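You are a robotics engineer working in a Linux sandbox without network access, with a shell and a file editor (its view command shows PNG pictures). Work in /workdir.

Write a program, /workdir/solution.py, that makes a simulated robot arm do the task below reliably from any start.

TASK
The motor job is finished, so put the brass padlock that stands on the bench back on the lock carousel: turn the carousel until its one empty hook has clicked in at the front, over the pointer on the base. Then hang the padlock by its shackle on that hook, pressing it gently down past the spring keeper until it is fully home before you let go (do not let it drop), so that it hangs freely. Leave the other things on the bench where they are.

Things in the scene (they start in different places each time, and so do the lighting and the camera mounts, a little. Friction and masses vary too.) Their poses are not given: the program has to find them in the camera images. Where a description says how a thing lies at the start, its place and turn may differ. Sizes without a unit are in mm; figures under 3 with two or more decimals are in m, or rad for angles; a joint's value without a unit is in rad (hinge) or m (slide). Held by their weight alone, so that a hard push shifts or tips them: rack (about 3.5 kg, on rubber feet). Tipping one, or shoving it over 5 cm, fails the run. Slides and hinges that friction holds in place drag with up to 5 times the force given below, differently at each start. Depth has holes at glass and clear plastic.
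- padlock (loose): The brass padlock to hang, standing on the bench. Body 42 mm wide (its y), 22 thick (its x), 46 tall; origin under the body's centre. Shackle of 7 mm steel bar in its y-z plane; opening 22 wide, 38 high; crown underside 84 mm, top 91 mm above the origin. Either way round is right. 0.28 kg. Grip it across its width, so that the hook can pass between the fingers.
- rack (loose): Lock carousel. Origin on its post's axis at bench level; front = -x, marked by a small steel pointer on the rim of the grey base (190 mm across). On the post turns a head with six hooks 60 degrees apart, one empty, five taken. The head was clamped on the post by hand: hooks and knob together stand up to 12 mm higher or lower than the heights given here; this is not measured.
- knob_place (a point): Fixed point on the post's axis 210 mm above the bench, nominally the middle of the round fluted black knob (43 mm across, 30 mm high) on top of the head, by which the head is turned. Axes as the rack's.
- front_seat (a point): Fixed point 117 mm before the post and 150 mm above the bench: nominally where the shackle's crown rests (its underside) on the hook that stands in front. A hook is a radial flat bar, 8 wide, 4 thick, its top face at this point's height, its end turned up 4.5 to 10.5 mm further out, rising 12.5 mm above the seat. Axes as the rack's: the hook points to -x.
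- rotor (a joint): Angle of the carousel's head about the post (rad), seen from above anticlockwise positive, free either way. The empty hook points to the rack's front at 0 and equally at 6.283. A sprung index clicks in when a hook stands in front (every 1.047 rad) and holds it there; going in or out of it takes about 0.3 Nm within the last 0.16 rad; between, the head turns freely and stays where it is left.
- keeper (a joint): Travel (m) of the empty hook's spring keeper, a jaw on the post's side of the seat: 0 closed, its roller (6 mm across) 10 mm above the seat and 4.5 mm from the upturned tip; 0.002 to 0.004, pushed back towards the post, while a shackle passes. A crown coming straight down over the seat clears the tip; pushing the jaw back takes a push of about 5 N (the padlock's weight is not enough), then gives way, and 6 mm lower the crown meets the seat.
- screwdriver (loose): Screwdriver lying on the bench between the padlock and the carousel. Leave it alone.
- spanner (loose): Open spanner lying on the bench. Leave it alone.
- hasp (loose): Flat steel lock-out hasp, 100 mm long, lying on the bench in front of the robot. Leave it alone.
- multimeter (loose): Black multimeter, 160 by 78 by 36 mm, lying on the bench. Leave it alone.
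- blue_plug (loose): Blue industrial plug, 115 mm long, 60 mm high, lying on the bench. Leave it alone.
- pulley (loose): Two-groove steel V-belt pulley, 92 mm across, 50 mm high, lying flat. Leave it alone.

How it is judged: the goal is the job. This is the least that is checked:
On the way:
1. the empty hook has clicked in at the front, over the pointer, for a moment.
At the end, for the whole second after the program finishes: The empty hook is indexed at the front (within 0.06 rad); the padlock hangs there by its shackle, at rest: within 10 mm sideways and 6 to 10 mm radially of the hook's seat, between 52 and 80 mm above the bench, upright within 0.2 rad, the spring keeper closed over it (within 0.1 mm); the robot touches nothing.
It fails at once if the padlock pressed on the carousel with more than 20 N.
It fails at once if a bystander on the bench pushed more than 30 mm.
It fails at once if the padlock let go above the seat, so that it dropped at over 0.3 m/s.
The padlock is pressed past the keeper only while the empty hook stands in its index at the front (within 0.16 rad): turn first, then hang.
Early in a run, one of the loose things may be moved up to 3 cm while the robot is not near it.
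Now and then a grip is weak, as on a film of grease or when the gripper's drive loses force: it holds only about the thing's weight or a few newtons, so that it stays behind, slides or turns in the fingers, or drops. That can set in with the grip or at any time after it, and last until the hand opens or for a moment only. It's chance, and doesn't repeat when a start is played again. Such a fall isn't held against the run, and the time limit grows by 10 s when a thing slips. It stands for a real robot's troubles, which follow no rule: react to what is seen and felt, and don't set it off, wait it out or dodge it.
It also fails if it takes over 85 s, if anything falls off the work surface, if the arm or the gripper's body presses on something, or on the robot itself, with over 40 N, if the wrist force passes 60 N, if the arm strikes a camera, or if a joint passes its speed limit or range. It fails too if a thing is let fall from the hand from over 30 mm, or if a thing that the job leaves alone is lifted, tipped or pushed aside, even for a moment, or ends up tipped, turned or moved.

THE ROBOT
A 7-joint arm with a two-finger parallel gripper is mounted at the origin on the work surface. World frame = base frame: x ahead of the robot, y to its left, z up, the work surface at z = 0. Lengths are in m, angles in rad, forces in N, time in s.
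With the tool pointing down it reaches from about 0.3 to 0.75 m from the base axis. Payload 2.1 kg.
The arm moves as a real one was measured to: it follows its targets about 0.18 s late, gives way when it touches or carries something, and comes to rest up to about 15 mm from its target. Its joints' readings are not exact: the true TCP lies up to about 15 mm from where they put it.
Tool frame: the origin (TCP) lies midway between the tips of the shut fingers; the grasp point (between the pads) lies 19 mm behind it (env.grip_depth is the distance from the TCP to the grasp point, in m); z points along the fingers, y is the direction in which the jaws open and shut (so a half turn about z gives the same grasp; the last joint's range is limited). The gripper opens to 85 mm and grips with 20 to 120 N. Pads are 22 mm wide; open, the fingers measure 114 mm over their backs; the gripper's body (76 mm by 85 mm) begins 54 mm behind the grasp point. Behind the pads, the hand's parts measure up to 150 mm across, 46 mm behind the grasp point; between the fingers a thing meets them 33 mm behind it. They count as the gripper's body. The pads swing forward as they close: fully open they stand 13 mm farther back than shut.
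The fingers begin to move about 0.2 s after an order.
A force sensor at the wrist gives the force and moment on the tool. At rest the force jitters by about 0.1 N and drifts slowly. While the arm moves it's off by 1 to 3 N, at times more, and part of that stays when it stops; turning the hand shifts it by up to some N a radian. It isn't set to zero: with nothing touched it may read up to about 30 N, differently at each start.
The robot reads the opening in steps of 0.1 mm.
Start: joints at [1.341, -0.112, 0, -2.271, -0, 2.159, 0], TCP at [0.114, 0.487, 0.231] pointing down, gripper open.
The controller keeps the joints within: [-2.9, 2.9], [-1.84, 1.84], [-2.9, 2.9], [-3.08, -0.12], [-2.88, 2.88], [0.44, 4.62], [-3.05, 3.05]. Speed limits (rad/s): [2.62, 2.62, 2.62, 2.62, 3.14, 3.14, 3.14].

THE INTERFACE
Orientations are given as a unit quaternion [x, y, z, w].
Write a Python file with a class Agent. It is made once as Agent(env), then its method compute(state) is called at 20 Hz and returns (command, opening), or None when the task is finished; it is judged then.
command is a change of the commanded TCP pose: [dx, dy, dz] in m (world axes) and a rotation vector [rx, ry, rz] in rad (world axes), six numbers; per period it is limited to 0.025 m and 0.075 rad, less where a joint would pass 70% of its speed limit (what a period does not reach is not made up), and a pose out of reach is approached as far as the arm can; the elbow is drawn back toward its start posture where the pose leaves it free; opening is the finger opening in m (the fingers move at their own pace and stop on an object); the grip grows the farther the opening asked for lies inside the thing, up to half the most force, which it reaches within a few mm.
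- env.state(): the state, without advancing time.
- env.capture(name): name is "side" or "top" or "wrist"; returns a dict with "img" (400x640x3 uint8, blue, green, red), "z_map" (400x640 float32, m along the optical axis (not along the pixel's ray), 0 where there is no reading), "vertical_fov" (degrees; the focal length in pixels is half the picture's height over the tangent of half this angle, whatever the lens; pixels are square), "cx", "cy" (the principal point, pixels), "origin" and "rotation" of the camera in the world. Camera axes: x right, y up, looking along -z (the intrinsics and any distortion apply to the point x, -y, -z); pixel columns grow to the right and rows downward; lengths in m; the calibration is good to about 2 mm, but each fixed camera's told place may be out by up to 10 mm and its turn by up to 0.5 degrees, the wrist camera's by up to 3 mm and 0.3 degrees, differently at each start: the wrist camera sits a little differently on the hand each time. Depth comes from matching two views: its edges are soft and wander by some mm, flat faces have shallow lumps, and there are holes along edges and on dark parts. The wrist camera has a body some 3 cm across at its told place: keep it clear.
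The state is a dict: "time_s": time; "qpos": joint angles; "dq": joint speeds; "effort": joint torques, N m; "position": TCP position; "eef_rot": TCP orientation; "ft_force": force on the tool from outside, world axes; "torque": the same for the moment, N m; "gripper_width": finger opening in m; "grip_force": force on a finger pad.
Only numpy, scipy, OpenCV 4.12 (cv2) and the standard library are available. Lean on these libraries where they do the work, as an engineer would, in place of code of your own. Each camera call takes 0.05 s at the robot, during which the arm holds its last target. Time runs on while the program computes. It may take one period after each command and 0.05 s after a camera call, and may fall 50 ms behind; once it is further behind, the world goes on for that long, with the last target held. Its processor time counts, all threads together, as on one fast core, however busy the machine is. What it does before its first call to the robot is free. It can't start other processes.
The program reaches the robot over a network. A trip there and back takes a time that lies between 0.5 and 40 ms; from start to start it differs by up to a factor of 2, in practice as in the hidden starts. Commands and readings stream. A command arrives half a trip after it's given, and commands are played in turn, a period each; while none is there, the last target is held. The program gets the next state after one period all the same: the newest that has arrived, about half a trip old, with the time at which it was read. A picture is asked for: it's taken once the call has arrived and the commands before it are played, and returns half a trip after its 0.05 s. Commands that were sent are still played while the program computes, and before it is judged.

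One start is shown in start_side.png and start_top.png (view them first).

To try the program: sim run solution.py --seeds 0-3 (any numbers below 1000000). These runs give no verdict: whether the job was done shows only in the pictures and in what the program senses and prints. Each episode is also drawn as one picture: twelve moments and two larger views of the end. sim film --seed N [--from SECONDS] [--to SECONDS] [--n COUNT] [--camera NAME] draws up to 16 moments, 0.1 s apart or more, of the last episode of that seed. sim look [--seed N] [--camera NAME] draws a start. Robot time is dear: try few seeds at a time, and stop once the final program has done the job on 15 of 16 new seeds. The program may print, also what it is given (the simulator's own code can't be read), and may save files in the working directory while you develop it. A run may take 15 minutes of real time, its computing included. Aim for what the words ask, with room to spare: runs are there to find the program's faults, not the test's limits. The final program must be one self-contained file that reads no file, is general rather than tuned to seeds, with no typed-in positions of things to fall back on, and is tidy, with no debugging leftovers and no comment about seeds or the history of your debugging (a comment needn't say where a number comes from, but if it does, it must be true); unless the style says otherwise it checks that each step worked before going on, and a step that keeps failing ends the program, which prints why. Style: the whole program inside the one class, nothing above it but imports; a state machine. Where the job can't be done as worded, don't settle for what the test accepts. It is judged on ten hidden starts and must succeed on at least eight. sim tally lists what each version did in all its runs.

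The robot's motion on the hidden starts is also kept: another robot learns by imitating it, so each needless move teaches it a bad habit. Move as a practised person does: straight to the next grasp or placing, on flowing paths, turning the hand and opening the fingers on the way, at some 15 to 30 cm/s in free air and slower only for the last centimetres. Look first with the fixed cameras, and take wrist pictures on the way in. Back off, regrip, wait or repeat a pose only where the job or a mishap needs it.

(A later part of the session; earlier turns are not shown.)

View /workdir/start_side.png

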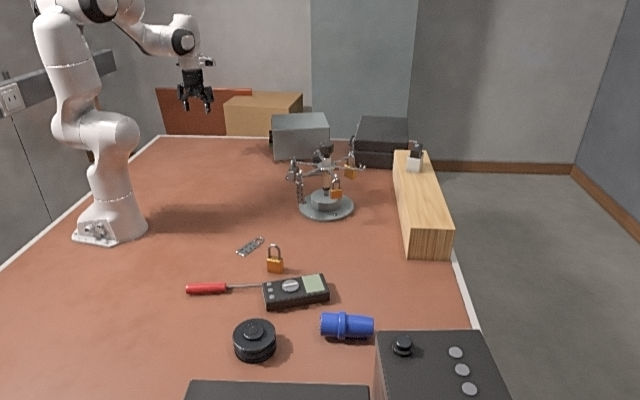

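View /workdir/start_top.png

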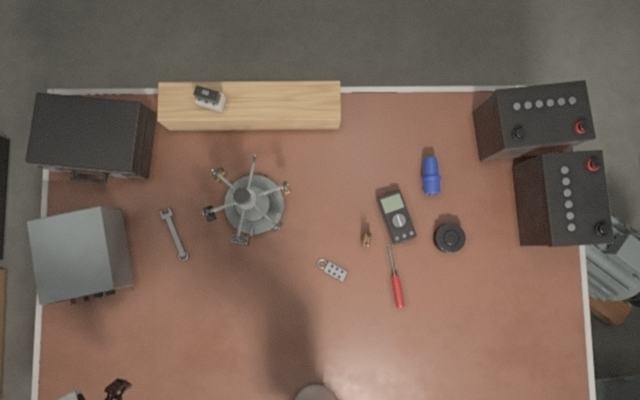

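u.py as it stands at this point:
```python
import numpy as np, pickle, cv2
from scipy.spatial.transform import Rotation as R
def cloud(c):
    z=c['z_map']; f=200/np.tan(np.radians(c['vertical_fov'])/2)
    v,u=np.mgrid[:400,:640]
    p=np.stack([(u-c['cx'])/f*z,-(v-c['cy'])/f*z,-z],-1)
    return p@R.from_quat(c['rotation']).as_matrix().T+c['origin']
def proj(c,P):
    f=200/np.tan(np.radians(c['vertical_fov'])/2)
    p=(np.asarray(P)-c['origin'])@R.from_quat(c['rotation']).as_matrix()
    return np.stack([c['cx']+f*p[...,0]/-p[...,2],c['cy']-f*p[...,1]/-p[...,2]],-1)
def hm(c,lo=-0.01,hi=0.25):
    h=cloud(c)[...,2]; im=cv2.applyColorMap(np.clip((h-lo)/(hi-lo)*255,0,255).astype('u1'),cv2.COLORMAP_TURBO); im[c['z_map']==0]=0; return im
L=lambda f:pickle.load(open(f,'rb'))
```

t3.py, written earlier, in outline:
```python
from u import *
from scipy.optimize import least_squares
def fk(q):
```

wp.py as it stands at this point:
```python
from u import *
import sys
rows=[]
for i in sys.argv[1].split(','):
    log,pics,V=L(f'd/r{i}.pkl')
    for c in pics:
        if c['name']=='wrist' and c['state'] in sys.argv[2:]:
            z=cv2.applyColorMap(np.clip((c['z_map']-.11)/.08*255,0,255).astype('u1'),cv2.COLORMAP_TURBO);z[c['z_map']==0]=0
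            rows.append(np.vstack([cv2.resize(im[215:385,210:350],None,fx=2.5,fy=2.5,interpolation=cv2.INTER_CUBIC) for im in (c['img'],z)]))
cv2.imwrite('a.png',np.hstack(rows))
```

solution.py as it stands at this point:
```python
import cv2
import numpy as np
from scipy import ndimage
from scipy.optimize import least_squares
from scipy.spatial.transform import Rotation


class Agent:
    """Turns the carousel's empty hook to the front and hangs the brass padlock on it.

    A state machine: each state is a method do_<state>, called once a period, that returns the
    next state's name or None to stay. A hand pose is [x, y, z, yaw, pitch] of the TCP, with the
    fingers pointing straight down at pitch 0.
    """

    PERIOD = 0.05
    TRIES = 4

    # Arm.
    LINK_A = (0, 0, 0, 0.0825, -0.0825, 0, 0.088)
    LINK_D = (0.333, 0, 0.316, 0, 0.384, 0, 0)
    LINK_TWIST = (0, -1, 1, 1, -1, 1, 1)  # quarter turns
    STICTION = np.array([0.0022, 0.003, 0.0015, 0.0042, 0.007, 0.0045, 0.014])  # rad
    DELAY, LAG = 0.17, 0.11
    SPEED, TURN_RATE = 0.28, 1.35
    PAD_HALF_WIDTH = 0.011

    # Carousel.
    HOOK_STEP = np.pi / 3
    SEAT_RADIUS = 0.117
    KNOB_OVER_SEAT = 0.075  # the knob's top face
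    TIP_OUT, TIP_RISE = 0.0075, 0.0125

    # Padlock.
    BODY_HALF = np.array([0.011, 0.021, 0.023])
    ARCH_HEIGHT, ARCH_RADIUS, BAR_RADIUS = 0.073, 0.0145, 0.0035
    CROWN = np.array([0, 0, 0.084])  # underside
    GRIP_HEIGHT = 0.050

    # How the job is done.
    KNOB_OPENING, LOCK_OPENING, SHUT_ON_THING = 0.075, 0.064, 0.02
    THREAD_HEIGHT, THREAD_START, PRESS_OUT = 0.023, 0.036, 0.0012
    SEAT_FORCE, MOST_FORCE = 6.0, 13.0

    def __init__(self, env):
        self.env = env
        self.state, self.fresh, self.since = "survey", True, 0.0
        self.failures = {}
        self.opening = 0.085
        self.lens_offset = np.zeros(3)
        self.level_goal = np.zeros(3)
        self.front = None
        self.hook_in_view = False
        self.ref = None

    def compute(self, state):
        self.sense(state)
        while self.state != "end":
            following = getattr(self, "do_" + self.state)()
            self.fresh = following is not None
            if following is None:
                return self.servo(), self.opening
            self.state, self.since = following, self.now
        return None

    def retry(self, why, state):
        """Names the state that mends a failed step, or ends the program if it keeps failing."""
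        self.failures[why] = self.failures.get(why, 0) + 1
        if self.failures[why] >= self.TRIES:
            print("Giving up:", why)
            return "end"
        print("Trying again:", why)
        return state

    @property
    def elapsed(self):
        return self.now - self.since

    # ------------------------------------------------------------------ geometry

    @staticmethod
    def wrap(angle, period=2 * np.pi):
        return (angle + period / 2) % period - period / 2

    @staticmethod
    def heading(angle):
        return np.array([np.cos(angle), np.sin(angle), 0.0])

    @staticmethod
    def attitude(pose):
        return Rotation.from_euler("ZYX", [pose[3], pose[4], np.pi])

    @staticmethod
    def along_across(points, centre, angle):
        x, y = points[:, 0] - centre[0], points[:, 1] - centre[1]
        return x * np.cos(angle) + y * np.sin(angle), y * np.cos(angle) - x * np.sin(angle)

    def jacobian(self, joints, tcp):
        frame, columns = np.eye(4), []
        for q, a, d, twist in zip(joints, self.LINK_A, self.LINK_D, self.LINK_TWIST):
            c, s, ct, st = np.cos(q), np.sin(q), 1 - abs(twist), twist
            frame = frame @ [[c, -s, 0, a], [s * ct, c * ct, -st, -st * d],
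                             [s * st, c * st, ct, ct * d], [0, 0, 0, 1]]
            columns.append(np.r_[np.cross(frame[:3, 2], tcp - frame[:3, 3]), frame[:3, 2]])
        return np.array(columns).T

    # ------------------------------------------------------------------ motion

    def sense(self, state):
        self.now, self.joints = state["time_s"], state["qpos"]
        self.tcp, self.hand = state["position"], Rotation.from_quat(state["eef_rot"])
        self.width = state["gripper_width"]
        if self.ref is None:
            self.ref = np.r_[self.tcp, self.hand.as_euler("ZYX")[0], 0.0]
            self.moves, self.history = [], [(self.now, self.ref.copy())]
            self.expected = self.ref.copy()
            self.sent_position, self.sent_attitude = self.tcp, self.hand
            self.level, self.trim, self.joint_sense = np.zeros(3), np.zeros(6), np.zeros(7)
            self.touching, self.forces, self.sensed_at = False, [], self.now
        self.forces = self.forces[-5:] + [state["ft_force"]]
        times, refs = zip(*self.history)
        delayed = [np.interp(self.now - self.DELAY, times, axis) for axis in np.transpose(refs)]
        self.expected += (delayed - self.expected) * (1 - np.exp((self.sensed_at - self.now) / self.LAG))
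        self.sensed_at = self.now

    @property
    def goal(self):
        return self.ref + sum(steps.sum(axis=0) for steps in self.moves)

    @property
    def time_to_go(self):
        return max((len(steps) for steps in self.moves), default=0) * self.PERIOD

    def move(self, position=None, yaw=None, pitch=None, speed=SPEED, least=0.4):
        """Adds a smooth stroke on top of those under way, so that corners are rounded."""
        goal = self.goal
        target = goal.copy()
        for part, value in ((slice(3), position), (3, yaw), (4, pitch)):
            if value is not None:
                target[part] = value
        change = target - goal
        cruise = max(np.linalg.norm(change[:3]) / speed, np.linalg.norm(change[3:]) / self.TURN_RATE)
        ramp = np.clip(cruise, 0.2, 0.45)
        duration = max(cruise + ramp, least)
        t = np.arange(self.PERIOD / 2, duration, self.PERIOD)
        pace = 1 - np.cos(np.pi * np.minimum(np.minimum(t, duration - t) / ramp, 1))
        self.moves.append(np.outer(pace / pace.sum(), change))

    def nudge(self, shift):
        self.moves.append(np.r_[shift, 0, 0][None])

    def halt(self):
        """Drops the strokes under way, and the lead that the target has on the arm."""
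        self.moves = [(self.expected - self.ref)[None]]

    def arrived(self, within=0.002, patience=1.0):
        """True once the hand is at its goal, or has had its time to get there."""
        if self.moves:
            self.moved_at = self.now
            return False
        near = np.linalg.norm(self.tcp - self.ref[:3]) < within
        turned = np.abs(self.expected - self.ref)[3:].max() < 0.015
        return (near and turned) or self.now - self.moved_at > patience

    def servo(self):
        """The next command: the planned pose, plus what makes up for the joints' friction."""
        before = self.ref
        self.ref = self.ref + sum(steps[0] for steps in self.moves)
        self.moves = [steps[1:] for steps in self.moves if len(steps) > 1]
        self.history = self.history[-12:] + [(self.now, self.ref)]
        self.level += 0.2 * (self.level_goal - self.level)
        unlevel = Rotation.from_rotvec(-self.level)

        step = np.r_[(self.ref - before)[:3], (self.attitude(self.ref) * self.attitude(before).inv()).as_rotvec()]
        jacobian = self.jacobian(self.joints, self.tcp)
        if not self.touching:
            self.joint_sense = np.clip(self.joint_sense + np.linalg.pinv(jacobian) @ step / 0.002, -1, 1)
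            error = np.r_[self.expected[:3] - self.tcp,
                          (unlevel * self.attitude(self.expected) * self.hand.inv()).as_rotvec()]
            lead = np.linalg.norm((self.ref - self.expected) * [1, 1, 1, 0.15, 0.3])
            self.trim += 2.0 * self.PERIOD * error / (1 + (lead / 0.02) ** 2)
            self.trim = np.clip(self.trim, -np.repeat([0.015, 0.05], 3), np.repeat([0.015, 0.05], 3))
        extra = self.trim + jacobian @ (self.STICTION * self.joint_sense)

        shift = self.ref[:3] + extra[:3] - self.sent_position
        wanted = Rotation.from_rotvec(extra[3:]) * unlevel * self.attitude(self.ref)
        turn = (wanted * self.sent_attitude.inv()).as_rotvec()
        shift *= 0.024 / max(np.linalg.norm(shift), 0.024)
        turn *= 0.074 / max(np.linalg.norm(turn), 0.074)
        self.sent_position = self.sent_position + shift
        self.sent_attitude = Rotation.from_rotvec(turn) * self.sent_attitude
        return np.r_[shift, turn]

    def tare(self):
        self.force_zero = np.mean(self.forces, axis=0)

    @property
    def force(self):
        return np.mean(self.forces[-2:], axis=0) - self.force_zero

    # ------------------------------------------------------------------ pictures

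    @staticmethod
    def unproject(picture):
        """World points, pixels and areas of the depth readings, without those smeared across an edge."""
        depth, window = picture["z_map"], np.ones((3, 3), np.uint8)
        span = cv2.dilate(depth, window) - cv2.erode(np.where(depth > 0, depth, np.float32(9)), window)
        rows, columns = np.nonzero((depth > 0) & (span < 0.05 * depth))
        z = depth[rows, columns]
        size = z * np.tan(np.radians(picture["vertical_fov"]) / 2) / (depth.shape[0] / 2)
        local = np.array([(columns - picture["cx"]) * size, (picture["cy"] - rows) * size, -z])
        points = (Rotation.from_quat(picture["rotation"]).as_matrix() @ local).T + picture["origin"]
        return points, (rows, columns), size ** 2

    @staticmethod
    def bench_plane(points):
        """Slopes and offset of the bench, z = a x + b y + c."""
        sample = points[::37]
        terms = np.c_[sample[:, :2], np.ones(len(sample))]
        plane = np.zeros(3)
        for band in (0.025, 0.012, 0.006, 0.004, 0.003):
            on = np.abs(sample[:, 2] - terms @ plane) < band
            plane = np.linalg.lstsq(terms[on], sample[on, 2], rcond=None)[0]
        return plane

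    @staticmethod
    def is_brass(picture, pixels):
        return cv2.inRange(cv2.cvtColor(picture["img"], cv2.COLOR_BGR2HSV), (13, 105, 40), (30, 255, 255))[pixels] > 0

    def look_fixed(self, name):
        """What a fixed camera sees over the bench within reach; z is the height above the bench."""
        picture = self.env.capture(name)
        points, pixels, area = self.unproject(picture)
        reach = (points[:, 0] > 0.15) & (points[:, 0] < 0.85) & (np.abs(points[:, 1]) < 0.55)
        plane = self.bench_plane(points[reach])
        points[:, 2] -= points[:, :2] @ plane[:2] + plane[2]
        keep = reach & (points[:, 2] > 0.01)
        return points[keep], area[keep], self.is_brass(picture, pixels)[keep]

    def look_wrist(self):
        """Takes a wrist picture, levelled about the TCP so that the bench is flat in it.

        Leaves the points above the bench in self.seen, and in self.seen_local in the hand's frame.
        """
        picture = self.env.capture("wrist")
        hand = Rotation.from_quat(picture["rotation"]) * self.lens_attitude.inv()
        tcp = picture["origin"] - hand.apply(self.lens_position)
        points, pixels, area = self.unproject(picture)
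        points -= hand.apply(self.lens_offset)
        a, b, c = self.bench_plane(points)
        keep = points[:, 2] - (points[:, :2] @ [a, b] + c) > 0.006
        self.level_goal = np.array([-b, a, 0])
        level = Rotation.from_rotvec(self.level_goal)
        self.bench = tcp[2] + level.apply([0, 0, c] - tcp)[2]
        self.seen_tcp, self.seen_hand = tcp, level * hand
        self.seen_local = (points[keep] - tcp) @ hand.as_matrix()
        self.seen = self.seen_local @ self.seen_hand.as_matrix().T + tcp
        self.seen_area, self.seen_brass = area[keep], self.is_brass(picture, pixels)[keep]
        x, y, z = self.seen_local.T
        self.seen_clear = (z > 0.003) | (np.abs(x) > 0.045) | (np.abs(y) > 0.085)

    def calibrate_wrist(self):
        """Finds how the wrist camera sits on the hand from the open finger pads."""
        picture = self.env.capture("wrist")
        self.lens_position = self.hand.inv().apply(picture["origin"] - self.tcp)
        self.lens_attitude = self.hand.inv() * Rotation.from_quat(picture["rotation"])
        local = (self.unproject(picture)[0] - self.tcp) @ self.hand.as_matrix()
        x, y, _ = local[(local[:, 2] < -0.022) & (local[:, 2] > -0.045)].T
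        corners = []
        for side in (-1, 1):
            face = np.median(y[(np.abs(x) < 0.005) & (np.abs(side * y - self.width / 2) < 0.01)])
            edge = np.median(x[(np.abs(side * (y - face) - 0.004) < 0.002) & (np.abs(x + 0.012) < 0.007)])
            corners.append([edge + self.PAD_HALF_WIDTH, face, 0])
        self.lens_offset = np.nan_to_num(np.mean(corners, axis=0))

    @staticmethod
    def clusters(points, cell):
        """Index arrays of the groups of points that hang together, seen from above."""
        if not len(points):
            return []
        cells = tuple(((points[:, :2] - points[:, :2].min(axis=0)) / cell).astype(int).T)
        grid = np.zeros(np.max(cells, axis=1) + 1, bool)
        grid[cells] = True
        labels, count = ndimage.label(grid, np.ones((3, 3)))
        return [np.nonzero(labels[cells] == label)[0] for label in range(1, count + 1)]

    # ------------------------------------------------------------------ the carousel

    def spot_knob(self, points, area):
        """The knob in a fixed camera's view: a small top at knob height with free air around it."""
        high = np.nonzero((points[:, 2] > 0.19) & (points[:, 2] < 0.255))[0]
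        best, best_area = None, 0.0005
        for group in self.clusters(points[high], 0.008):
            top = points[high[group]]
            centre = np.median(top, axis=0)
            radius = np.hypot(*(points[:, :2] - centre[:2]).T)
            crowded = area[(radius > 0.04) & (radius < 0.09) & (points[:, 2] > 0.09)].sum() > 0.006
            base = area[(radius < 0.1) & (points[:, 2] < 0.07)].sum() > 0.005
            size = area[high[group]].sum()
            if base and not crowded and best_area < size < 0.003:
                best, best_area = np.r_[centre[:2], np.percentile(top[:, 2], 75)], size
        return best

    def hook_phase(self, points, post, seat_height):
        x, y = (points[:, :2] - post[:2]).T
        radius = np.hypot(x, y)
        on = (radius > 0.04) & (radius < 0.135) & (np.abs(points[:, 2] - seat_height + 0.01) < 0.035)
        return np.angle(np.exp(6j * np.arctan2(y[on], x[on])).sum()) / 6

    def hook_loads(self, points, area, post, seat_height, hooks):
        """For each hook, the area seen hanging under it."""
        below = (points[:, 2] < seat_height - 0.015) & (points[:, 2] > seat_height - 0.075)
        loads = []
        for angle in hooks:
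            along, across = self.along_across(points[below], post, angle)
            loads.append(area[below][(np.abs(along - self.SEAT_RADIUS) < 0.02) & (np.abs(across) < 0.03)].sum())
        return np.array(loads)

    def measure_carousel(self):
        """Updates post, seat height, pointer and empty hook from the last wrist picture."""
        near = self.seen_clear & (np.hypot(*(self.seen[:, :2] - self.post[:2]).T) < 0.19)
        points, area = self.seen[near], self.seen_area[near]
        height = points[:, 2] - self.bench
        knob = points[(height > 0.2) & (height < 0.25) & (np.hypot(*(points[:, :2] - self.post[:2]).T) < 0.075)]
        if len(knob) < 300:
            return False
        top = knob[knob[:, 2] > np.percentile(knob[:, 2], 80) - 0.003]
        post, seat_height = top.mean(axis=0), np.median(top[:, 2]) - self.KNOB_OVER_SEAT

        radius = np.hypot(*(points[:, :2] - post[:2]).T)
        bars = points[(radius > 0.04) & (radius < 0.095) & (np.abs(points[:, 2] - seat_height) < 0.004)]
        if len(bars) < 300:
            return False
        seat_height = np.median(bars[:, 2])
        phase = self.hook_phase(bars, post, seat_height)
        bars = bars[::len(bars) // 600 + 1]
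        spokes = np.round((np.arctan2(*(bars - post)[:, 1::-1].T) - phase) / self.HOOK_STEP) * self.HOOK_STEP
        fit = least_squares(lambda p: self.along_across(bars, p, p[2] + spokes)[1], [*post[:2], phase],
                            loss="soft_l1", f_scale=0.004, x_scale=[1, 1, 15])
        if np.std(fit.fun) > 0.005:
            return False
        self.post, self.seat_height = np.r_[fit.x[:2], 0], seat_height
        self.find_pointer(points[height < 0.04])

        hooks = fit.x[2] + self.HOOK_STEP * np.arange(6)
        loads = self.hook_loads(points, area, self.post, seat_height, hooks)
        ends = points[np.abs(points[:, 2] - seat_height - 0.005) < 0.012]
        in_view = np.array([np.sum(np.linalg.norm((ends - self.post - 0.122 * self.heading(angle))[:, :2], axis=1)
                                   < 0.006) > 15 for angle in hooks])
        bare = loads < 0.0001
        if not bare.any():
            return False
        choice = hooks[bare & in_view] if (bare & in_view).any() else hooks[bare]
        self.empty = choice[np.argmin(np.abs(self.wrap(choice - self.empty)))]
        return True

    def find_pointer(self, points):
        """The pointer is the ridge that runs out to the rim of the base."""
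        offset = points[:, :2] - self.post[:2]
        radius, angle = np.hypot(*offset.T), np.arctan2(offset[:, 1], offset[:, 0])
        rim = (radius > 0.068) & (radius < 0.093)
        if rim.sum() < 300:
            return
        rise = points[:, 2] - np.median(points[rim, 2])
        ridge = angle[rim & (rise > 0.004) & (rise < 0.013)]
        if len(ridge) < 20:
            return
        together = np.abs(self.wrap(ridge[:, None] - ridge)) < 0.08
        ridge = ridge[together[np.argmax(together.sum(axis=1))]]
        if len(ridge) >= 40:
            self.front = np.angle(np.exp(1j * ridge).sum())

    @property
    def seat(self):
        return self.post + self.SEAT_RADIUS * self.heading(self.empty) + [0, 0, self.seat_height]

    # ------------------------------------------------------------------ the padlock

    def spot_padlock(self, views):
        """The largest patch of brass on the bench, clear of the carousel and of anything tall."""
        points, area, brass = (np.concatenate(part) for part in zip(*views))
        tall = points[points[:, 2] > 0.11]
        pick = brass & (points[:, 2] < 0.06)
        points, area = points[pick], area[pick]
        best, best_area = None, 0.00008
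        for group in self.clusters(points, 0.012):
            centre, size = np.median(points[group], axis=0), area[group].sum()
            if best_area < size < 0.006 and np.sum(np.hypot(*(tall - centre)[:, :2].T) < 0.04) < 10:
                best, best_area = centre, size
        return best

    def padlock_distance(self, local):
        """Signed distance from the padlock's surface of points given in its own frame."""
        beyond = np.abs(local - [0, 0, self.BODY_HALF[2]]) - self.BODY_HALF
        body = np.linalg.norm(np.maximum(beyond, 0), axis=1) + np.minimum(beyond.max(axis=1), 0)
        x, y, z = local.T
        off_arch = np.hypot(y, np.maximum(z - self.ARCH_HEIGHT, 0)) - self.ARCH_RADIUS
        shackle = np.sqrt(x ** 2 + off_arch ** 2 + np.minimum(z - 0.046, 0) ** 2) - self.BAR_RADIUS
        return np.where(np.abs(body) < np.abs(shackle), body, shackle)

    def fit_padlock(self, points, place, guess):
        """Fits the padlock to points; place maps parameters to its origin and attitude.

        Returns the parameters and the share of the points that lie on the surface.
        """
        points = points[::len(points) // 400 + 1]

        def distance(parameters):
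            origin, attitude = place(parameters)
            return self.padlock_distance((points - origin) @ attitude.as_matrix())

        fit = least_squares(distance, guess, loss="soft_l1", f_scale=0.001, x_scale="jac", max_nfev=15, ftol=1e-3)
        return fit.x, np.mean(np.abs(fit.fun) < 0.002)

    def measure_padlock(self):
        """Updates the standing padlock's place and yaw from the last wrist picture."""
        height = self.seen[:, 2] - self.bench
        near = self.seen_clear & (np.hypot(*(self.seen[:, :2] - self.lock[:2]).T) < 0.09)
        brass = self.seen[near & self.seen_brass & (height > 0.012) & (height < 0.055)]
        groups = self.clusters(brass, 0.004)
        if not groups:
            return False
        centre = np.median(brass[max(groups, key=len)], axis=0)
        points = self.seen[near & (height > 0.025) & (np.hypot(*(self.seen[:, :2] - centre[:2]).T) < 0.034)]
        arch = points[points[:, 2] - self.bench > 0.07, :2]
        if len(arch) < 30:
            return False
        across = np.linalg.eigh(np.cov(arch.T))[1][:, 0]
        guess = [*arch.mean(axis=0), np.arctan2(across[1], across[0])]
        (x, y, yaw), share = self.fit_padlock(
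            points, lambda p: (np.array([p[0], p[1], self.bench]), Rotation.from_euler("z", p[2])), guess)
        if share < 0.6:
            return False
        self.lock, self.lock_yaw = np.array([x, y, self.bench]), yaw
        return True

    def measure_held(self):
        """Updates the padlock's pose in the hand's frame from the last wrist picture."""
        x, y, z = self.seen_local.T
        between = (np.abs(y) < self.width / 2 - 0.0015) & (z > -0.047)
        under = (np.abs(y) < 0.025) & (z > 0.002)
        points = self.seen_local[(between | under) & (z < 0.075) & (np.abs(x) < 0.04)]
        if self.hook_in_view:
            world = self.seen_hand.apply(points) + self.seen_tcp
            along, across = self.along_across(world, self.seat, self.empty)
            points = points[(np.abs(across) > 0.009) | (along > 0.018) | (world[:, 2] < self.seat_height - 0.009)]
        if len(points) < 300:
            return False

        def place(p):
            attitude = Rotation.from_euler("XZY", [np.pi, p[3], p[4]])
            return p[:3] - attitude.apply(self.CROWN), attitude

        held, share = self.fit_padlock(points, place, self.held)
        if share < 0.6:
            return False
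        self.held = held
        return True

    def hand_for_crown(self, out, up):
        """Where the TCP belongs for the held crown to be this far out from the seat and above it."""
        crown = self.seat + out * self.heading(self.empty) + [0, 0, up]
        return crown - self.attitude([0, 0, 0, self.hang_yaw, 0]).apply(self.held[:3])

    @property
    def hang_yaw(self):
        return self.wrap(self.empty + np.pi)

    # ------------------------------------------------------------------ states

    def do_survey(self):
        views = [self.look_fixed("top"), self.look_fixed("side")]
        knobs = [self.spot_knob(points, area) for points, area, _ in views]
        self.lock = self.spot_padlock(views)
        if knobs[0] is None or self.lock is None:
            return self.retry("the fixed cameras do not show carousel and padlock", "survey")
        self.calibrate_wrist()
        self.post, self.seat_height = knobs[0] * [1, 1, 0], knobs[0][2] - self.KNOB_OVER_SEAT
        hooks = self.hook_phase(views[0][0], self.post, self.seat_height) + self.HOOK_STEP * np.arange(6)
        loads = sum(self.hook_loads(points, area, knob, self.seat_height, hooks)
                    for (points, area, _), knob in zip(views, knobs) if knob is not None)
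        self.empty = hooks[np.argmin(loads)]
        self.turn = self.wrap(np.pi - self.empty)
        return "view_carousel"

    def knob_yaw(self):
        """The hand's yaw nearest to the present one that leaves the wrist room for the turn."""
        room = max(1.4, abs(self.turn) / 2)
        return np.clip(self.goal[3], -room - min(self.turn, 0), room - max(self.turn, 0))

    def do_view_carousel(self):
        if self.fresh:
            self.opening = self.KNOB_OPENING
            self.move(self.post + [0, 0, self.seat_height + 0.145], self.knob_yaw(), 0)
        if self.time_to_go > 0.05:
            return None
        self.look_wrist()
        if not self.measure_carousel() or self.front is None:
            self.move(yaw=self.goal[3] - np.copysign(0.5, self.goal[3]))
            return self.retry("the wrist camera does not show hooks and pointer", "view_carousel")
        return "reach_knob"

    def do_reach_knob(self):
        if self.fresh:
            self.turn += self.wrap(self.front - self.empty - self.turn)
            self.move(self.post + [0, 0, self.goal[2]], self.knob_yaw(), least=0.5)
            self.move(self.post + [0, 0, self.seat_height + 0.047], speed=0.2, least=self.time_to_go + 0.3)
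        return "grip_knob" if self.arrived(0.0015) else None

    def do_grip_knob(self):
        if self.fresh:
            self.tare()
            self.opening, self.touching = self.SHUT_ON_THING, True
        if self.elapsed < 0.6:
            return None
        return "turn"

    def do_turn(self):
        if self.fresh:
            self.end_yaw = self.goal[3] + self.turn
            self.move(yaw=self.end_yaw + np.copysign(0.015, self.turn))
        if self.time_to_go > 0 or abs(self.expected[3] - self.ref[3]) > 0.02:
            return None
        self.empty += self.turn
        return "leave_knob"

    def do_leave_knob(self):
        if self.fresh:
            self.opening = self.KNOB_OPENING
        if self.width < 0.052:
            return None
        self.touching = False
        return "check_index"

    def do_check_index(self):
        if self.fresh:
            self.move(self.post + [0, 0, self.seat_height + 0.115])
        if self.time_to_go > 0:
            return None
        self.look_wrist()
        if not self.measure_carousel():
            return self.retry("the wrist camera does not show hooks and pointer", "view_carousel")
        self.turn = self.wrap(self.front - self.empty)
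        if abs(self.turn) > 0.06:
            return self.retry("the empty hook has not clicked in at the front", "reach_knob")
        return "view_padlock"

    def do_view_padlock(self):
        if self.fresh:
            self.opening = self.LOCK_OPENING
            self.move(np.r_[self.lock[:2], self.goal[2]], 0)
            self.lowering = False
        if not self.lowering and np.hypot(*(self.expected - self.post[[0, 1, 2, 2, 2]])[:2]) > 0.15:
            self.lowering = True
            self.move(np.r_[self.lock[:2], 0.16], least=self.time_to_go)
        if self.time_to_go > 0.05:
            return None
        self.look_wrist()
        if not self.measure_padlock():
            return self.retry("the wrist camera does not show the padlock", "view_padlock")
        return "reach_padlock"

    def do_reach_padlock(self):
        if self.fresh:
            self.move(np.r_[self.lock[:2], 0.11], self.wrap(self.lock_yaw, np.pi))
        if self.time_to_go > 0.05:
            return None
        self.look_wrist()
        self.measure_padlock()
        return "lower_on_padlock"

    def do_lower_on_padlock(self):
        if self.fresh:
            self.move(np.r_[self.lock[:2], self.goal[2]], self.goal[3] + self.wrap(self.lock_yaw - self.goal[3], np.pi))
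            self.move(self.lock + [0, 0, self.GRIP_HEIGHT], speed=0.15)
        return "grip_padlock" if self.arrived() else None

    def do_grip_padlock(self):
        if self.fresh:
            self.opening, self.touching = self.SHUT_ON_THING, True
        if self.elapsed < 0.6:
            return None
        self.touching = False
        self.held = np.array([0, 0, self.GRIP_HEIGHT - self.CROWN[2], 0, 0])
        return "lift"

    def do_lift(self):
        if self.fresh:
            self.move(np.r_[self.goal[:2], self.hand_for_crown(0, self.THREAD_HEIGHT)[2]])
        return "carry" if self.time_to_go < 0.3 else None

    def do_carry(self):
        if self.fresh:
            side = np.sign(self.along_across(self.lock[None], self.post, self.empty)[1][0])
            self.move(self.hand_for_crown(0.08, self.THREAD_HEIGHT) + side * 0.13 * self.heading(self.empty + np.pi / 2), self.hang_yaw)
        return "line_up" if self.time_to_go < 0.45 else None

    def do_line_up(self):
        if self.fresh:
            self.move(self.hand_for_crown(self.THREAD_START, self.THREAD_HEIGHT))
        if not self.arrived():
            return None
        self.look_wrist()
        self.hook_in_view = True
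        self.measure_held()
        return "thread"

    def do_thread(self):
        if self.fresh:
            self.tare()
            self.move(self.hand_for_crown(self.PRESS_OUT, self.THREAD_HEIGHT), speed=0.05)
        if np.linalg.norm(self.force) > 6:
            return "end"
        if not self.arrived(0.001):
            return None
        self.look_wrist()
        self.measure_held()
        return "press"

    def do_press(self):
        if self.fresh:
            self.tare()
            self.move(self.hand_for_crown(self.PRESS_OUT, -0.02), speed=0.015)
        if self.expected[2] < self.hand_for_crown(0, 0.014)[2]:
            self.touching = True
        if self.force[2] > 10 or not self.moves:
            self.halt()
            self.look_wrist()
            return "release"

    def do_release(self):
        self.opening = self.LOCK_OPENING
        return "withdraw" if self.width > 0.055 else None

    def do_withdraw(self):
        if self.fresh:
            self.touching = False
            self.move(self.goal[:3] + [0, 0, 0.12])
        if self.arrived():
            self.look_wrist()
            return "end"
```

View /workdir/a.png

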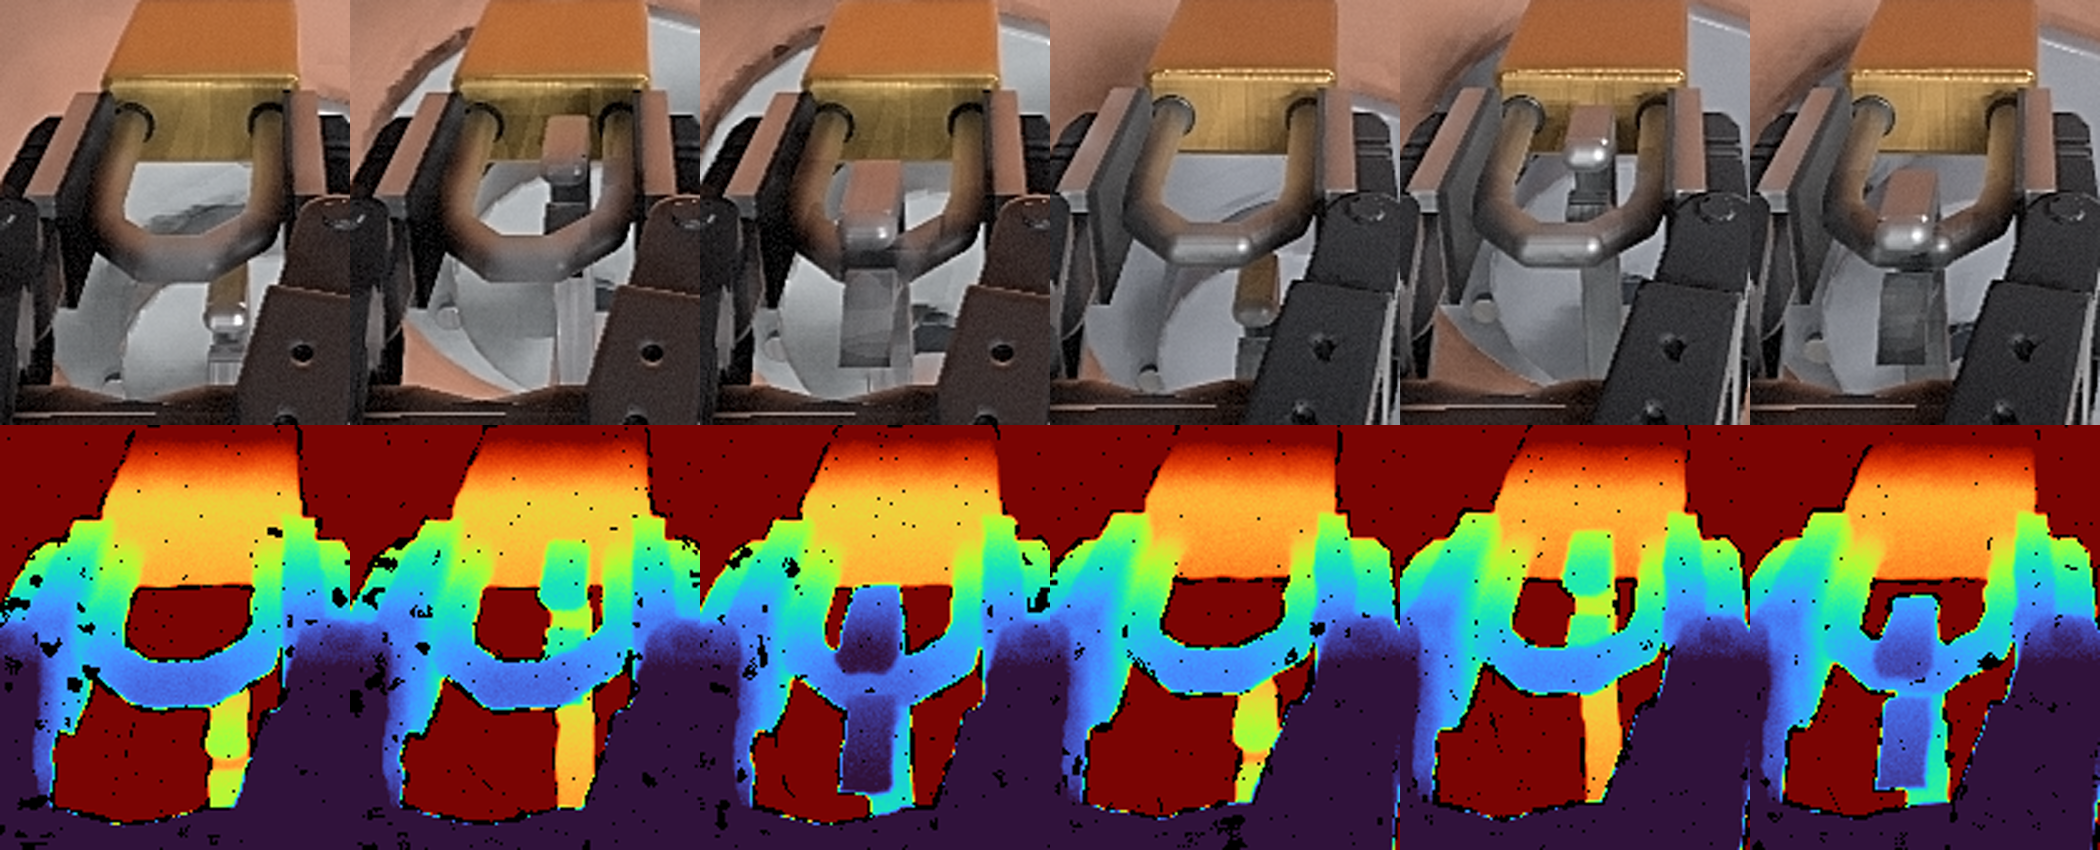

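```bash
cd /workdir; cat > t7.py <<'E'
from u import *
from solution import Agent
class Env:
    def capture(s,n): return s.c
def replay(c):
    e=Env();e.c=c;a=Agent(e);a.__dict__.update({k:(v.copy() if isinstance(v,np.ndarray) else v) for k,v in c['vars'].items()});a.look_wrist();return a
if __name__=='__main__':
  rows=[]
  for i in('6.198','1.760'):
    log,pics,V=L(f'd/r{i}.pkl');row=[]
    for c in pics:
        if c['state'] in('line_up','thread','press','withdraw'):
            a=replay(c);al,ac=a.along_across(a.seen,a.seat,a.empty);z=a.seen[:,2]-a.seat_height
            im=np.zeros((500,800,3),'u1');m=(abs(al)<.024)&(abs(z-.005)<.024)&(abs(ac)<.014)
            m2=m&(abs(ac)<.005)
            im[::50,::2]=70;im[::2,::50]=70;im[300]=120;im[:,250]=120;im[:,650]=120
            im[(300-z[m2]*1e4).astype(int),(250+al[m2]*1e4).astype(int)]=255
            m&=al>.003
            im[(300-z[m]*1e4).astype(int),(650+ac[m]*1e4).astype(int)]=(0,255,255)
            row.append(cv2.dilate(im,np.ones((2,2))))
    rows.append(np.vstack(row))
  cv2.imwrite('a.png',np.hstack(rows))
E
python3 t7.py; cat > t8.py <<'E'
from t3 import *
import sys
np.set_printoptions(precision=4,suppress=True,linewidth=200)
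for k in sys.argv[1:]:
  log,pics,V=L(f'd/r{k}.pkl');log=log[:-1]
  t=np.array([l['time_s'] for l in log]);Q=np.array([l['qpos'] for l in log]);V=np.gradient(Q,t,axis=0);Ac=np.gradient(V,t,axis=0)
  r=R.from_quat(log[0]['eef_rot']);rs=[]
  for l in log: r=R.from_rotvec(l['cmd'][0][3:])*r;rs.append(r.as_euler('ZYX'))
  C=np.c_[[l['sent'] for l in log],np.unwrap(rs,axis=0)]
  for dl in(.1,.125,.15):
    A=[];B=[];S=np.zeros(7);qp=Q[0]
    for i,st in enumerate(log):
        m=np.array([np.interp(t[i]-dl,t,C[:,j]) for j in range(6)])
        T,Z,O=fk(st['qpos']);J=np.vstack([np.cross(Z,st['position']-O).T,Z.T])
        S=np.clip(S+(st['qpos']-qp)/.0005,-1,1);qp=st['qpos']
        e=np.r_[m[:3]-st['position'],(R.from_euler('ZYX',m[3:])*R.from_quat(st['eef_rot']).inv()).as_rotvec()]
        W=np.array([1,1,1,.3,.3,.3])
        if st['state'] not in('grip_knob','turn','leave_knob','press','release','grip_padlock'):
            held=st['state'] in('lift','carry','line_up','thread')
            A.append(W[:,None]*np.hstack([J*V[i],J*Ac[i],J*S,J,J*J[2]*held]));B.append(W*e)
    A=np.vstack(A);B=np.concatenate(B);w=np.linalg.lstsq(A,B,rcond=1e-4)[0];print(dl,(B-A@w).reshape(-1,6).std(0));print(w.reshape(-1,7))
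E
python3 t8.py 6.198 1.760
```

View /workdir/a.png

```text
0.1 [0.0039 0.0031 0.0034 0.0028 0.0031 0.003 ]
[[ 0.1461  0.1862  0.132   0.1916  0.1716  0.2255  0.1785]
 [ 0.0113  0.0197  0.0101  0.0137  0.0051  0.0142  0.0064]
 [ 0.003   0.003  -0.0002  0.0026  0.0059  0.0034  0.0137]
 [ 0.0127 -0.0045 -0.0109 -0.0053  0.0014  0.0032 -0.0046]
 [ 0.     -0.0029  0.0708  0.0187  1.5702  0.0017 -0.    ]]
0.125 [0.0036 0.0029 0.003  0.0027 0.003  0.0028]
[[ 0.122   0.1695  0.1087  0.1705  0.1483  0.2027  0.1528]
 [ 0.0086  0.0162  0.0072  0.0107  0.0033  0.011   0.0026]
 [ 0.0031  0.0024 -0.0002  0.0028  0.0063  0.0038  0.0143]
 [ 0.0115 -0.004  -0.0095 -0.0048  0.0017  0.0031 -0.0049]
 [ 0.     -0.0047  0.0815  0.0192  1.63    0.0028 -0.    ]]
0.15 [0.0034 0.0027 0.0027 0.0026 0.0029 0.0027]
[[ 0.098   0.1528  0.0855  0.1494  0.1249  0.1799  0.1272]
 [ 0.0059  0.0126  0.0043  0.0077  0.0014  0.0078 -0.0011]
 [ 0.0031  0.0019 -0.0004  0.003   0.0067  0.0042  0.0149]
 [ 0.0101 -0.0036 -0.008  -0.0043  0.0021  0.003  -0.0052]
 [ 0.     -0.0065  0.092   0.0197  1.6894  0.0037 -0.    ]]
0.1 [0.0049 0.0025 0.004  0.0029 0.0025 0.003 ]
[[ 0.1332  0.193   0.1524  0.2004  0.2078  0.2297  0.1841]
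 [ 0.0154  0.0195  0.0084  0.0166  0.012   0.0162  0.0108]
 [ 0.0038  0.0022  0.0007  0.004   0.0057  0.0068  0.0088]
 [-0.0115  0.0019  0.0098  0.0018  0.006   0.0018 -0.0078]
 [ 0.      0.0057 -0.0776  0.0114  3.6305 -0.0582 -0.    ]]
0.125 [0.0045 0.0023 0.0036 0.0028 0.0024 0.0029]
[[ 0.1108  0.1758  0.1272  0.18    0.1838  0.2081  0.1595]
 [ 0.0126  0.0162  0.0057  0.0135  0.0102  0.0131  0.0069]
 [ 0.0036  0.0018  0.0008  0.0041  0.006   0.0069  0.0093]
 [-0.011   0.0022  0.0095  0.0022  0.0065  0.0016 -0.0077]
 [ 0.      0.0041 -0.0679  0.0122  3.9801 -0.0548 -0.    ]]
0.15 [0.0042 0.0022 0.0032 0.0027 0.0024 0.0029]
[[ 0.0883  0.1585  0.1021  0.1597  0.1599  0.1866  0.1349]
 [ 0.0098  0.0129  0.003   0.0104  0.0084  0.01    0.0029]
 [ 0.0034  0.0014  0.0009  0.0043  0.0064  0.007   0.0096]
 [-0.0104  0.0024  0.0091  0.0025  0.0069  0.0013 -0.0077]
 [ 0.      0.0026 -0.058   0.013   4.325  -0.0514 -0.    ]]
```

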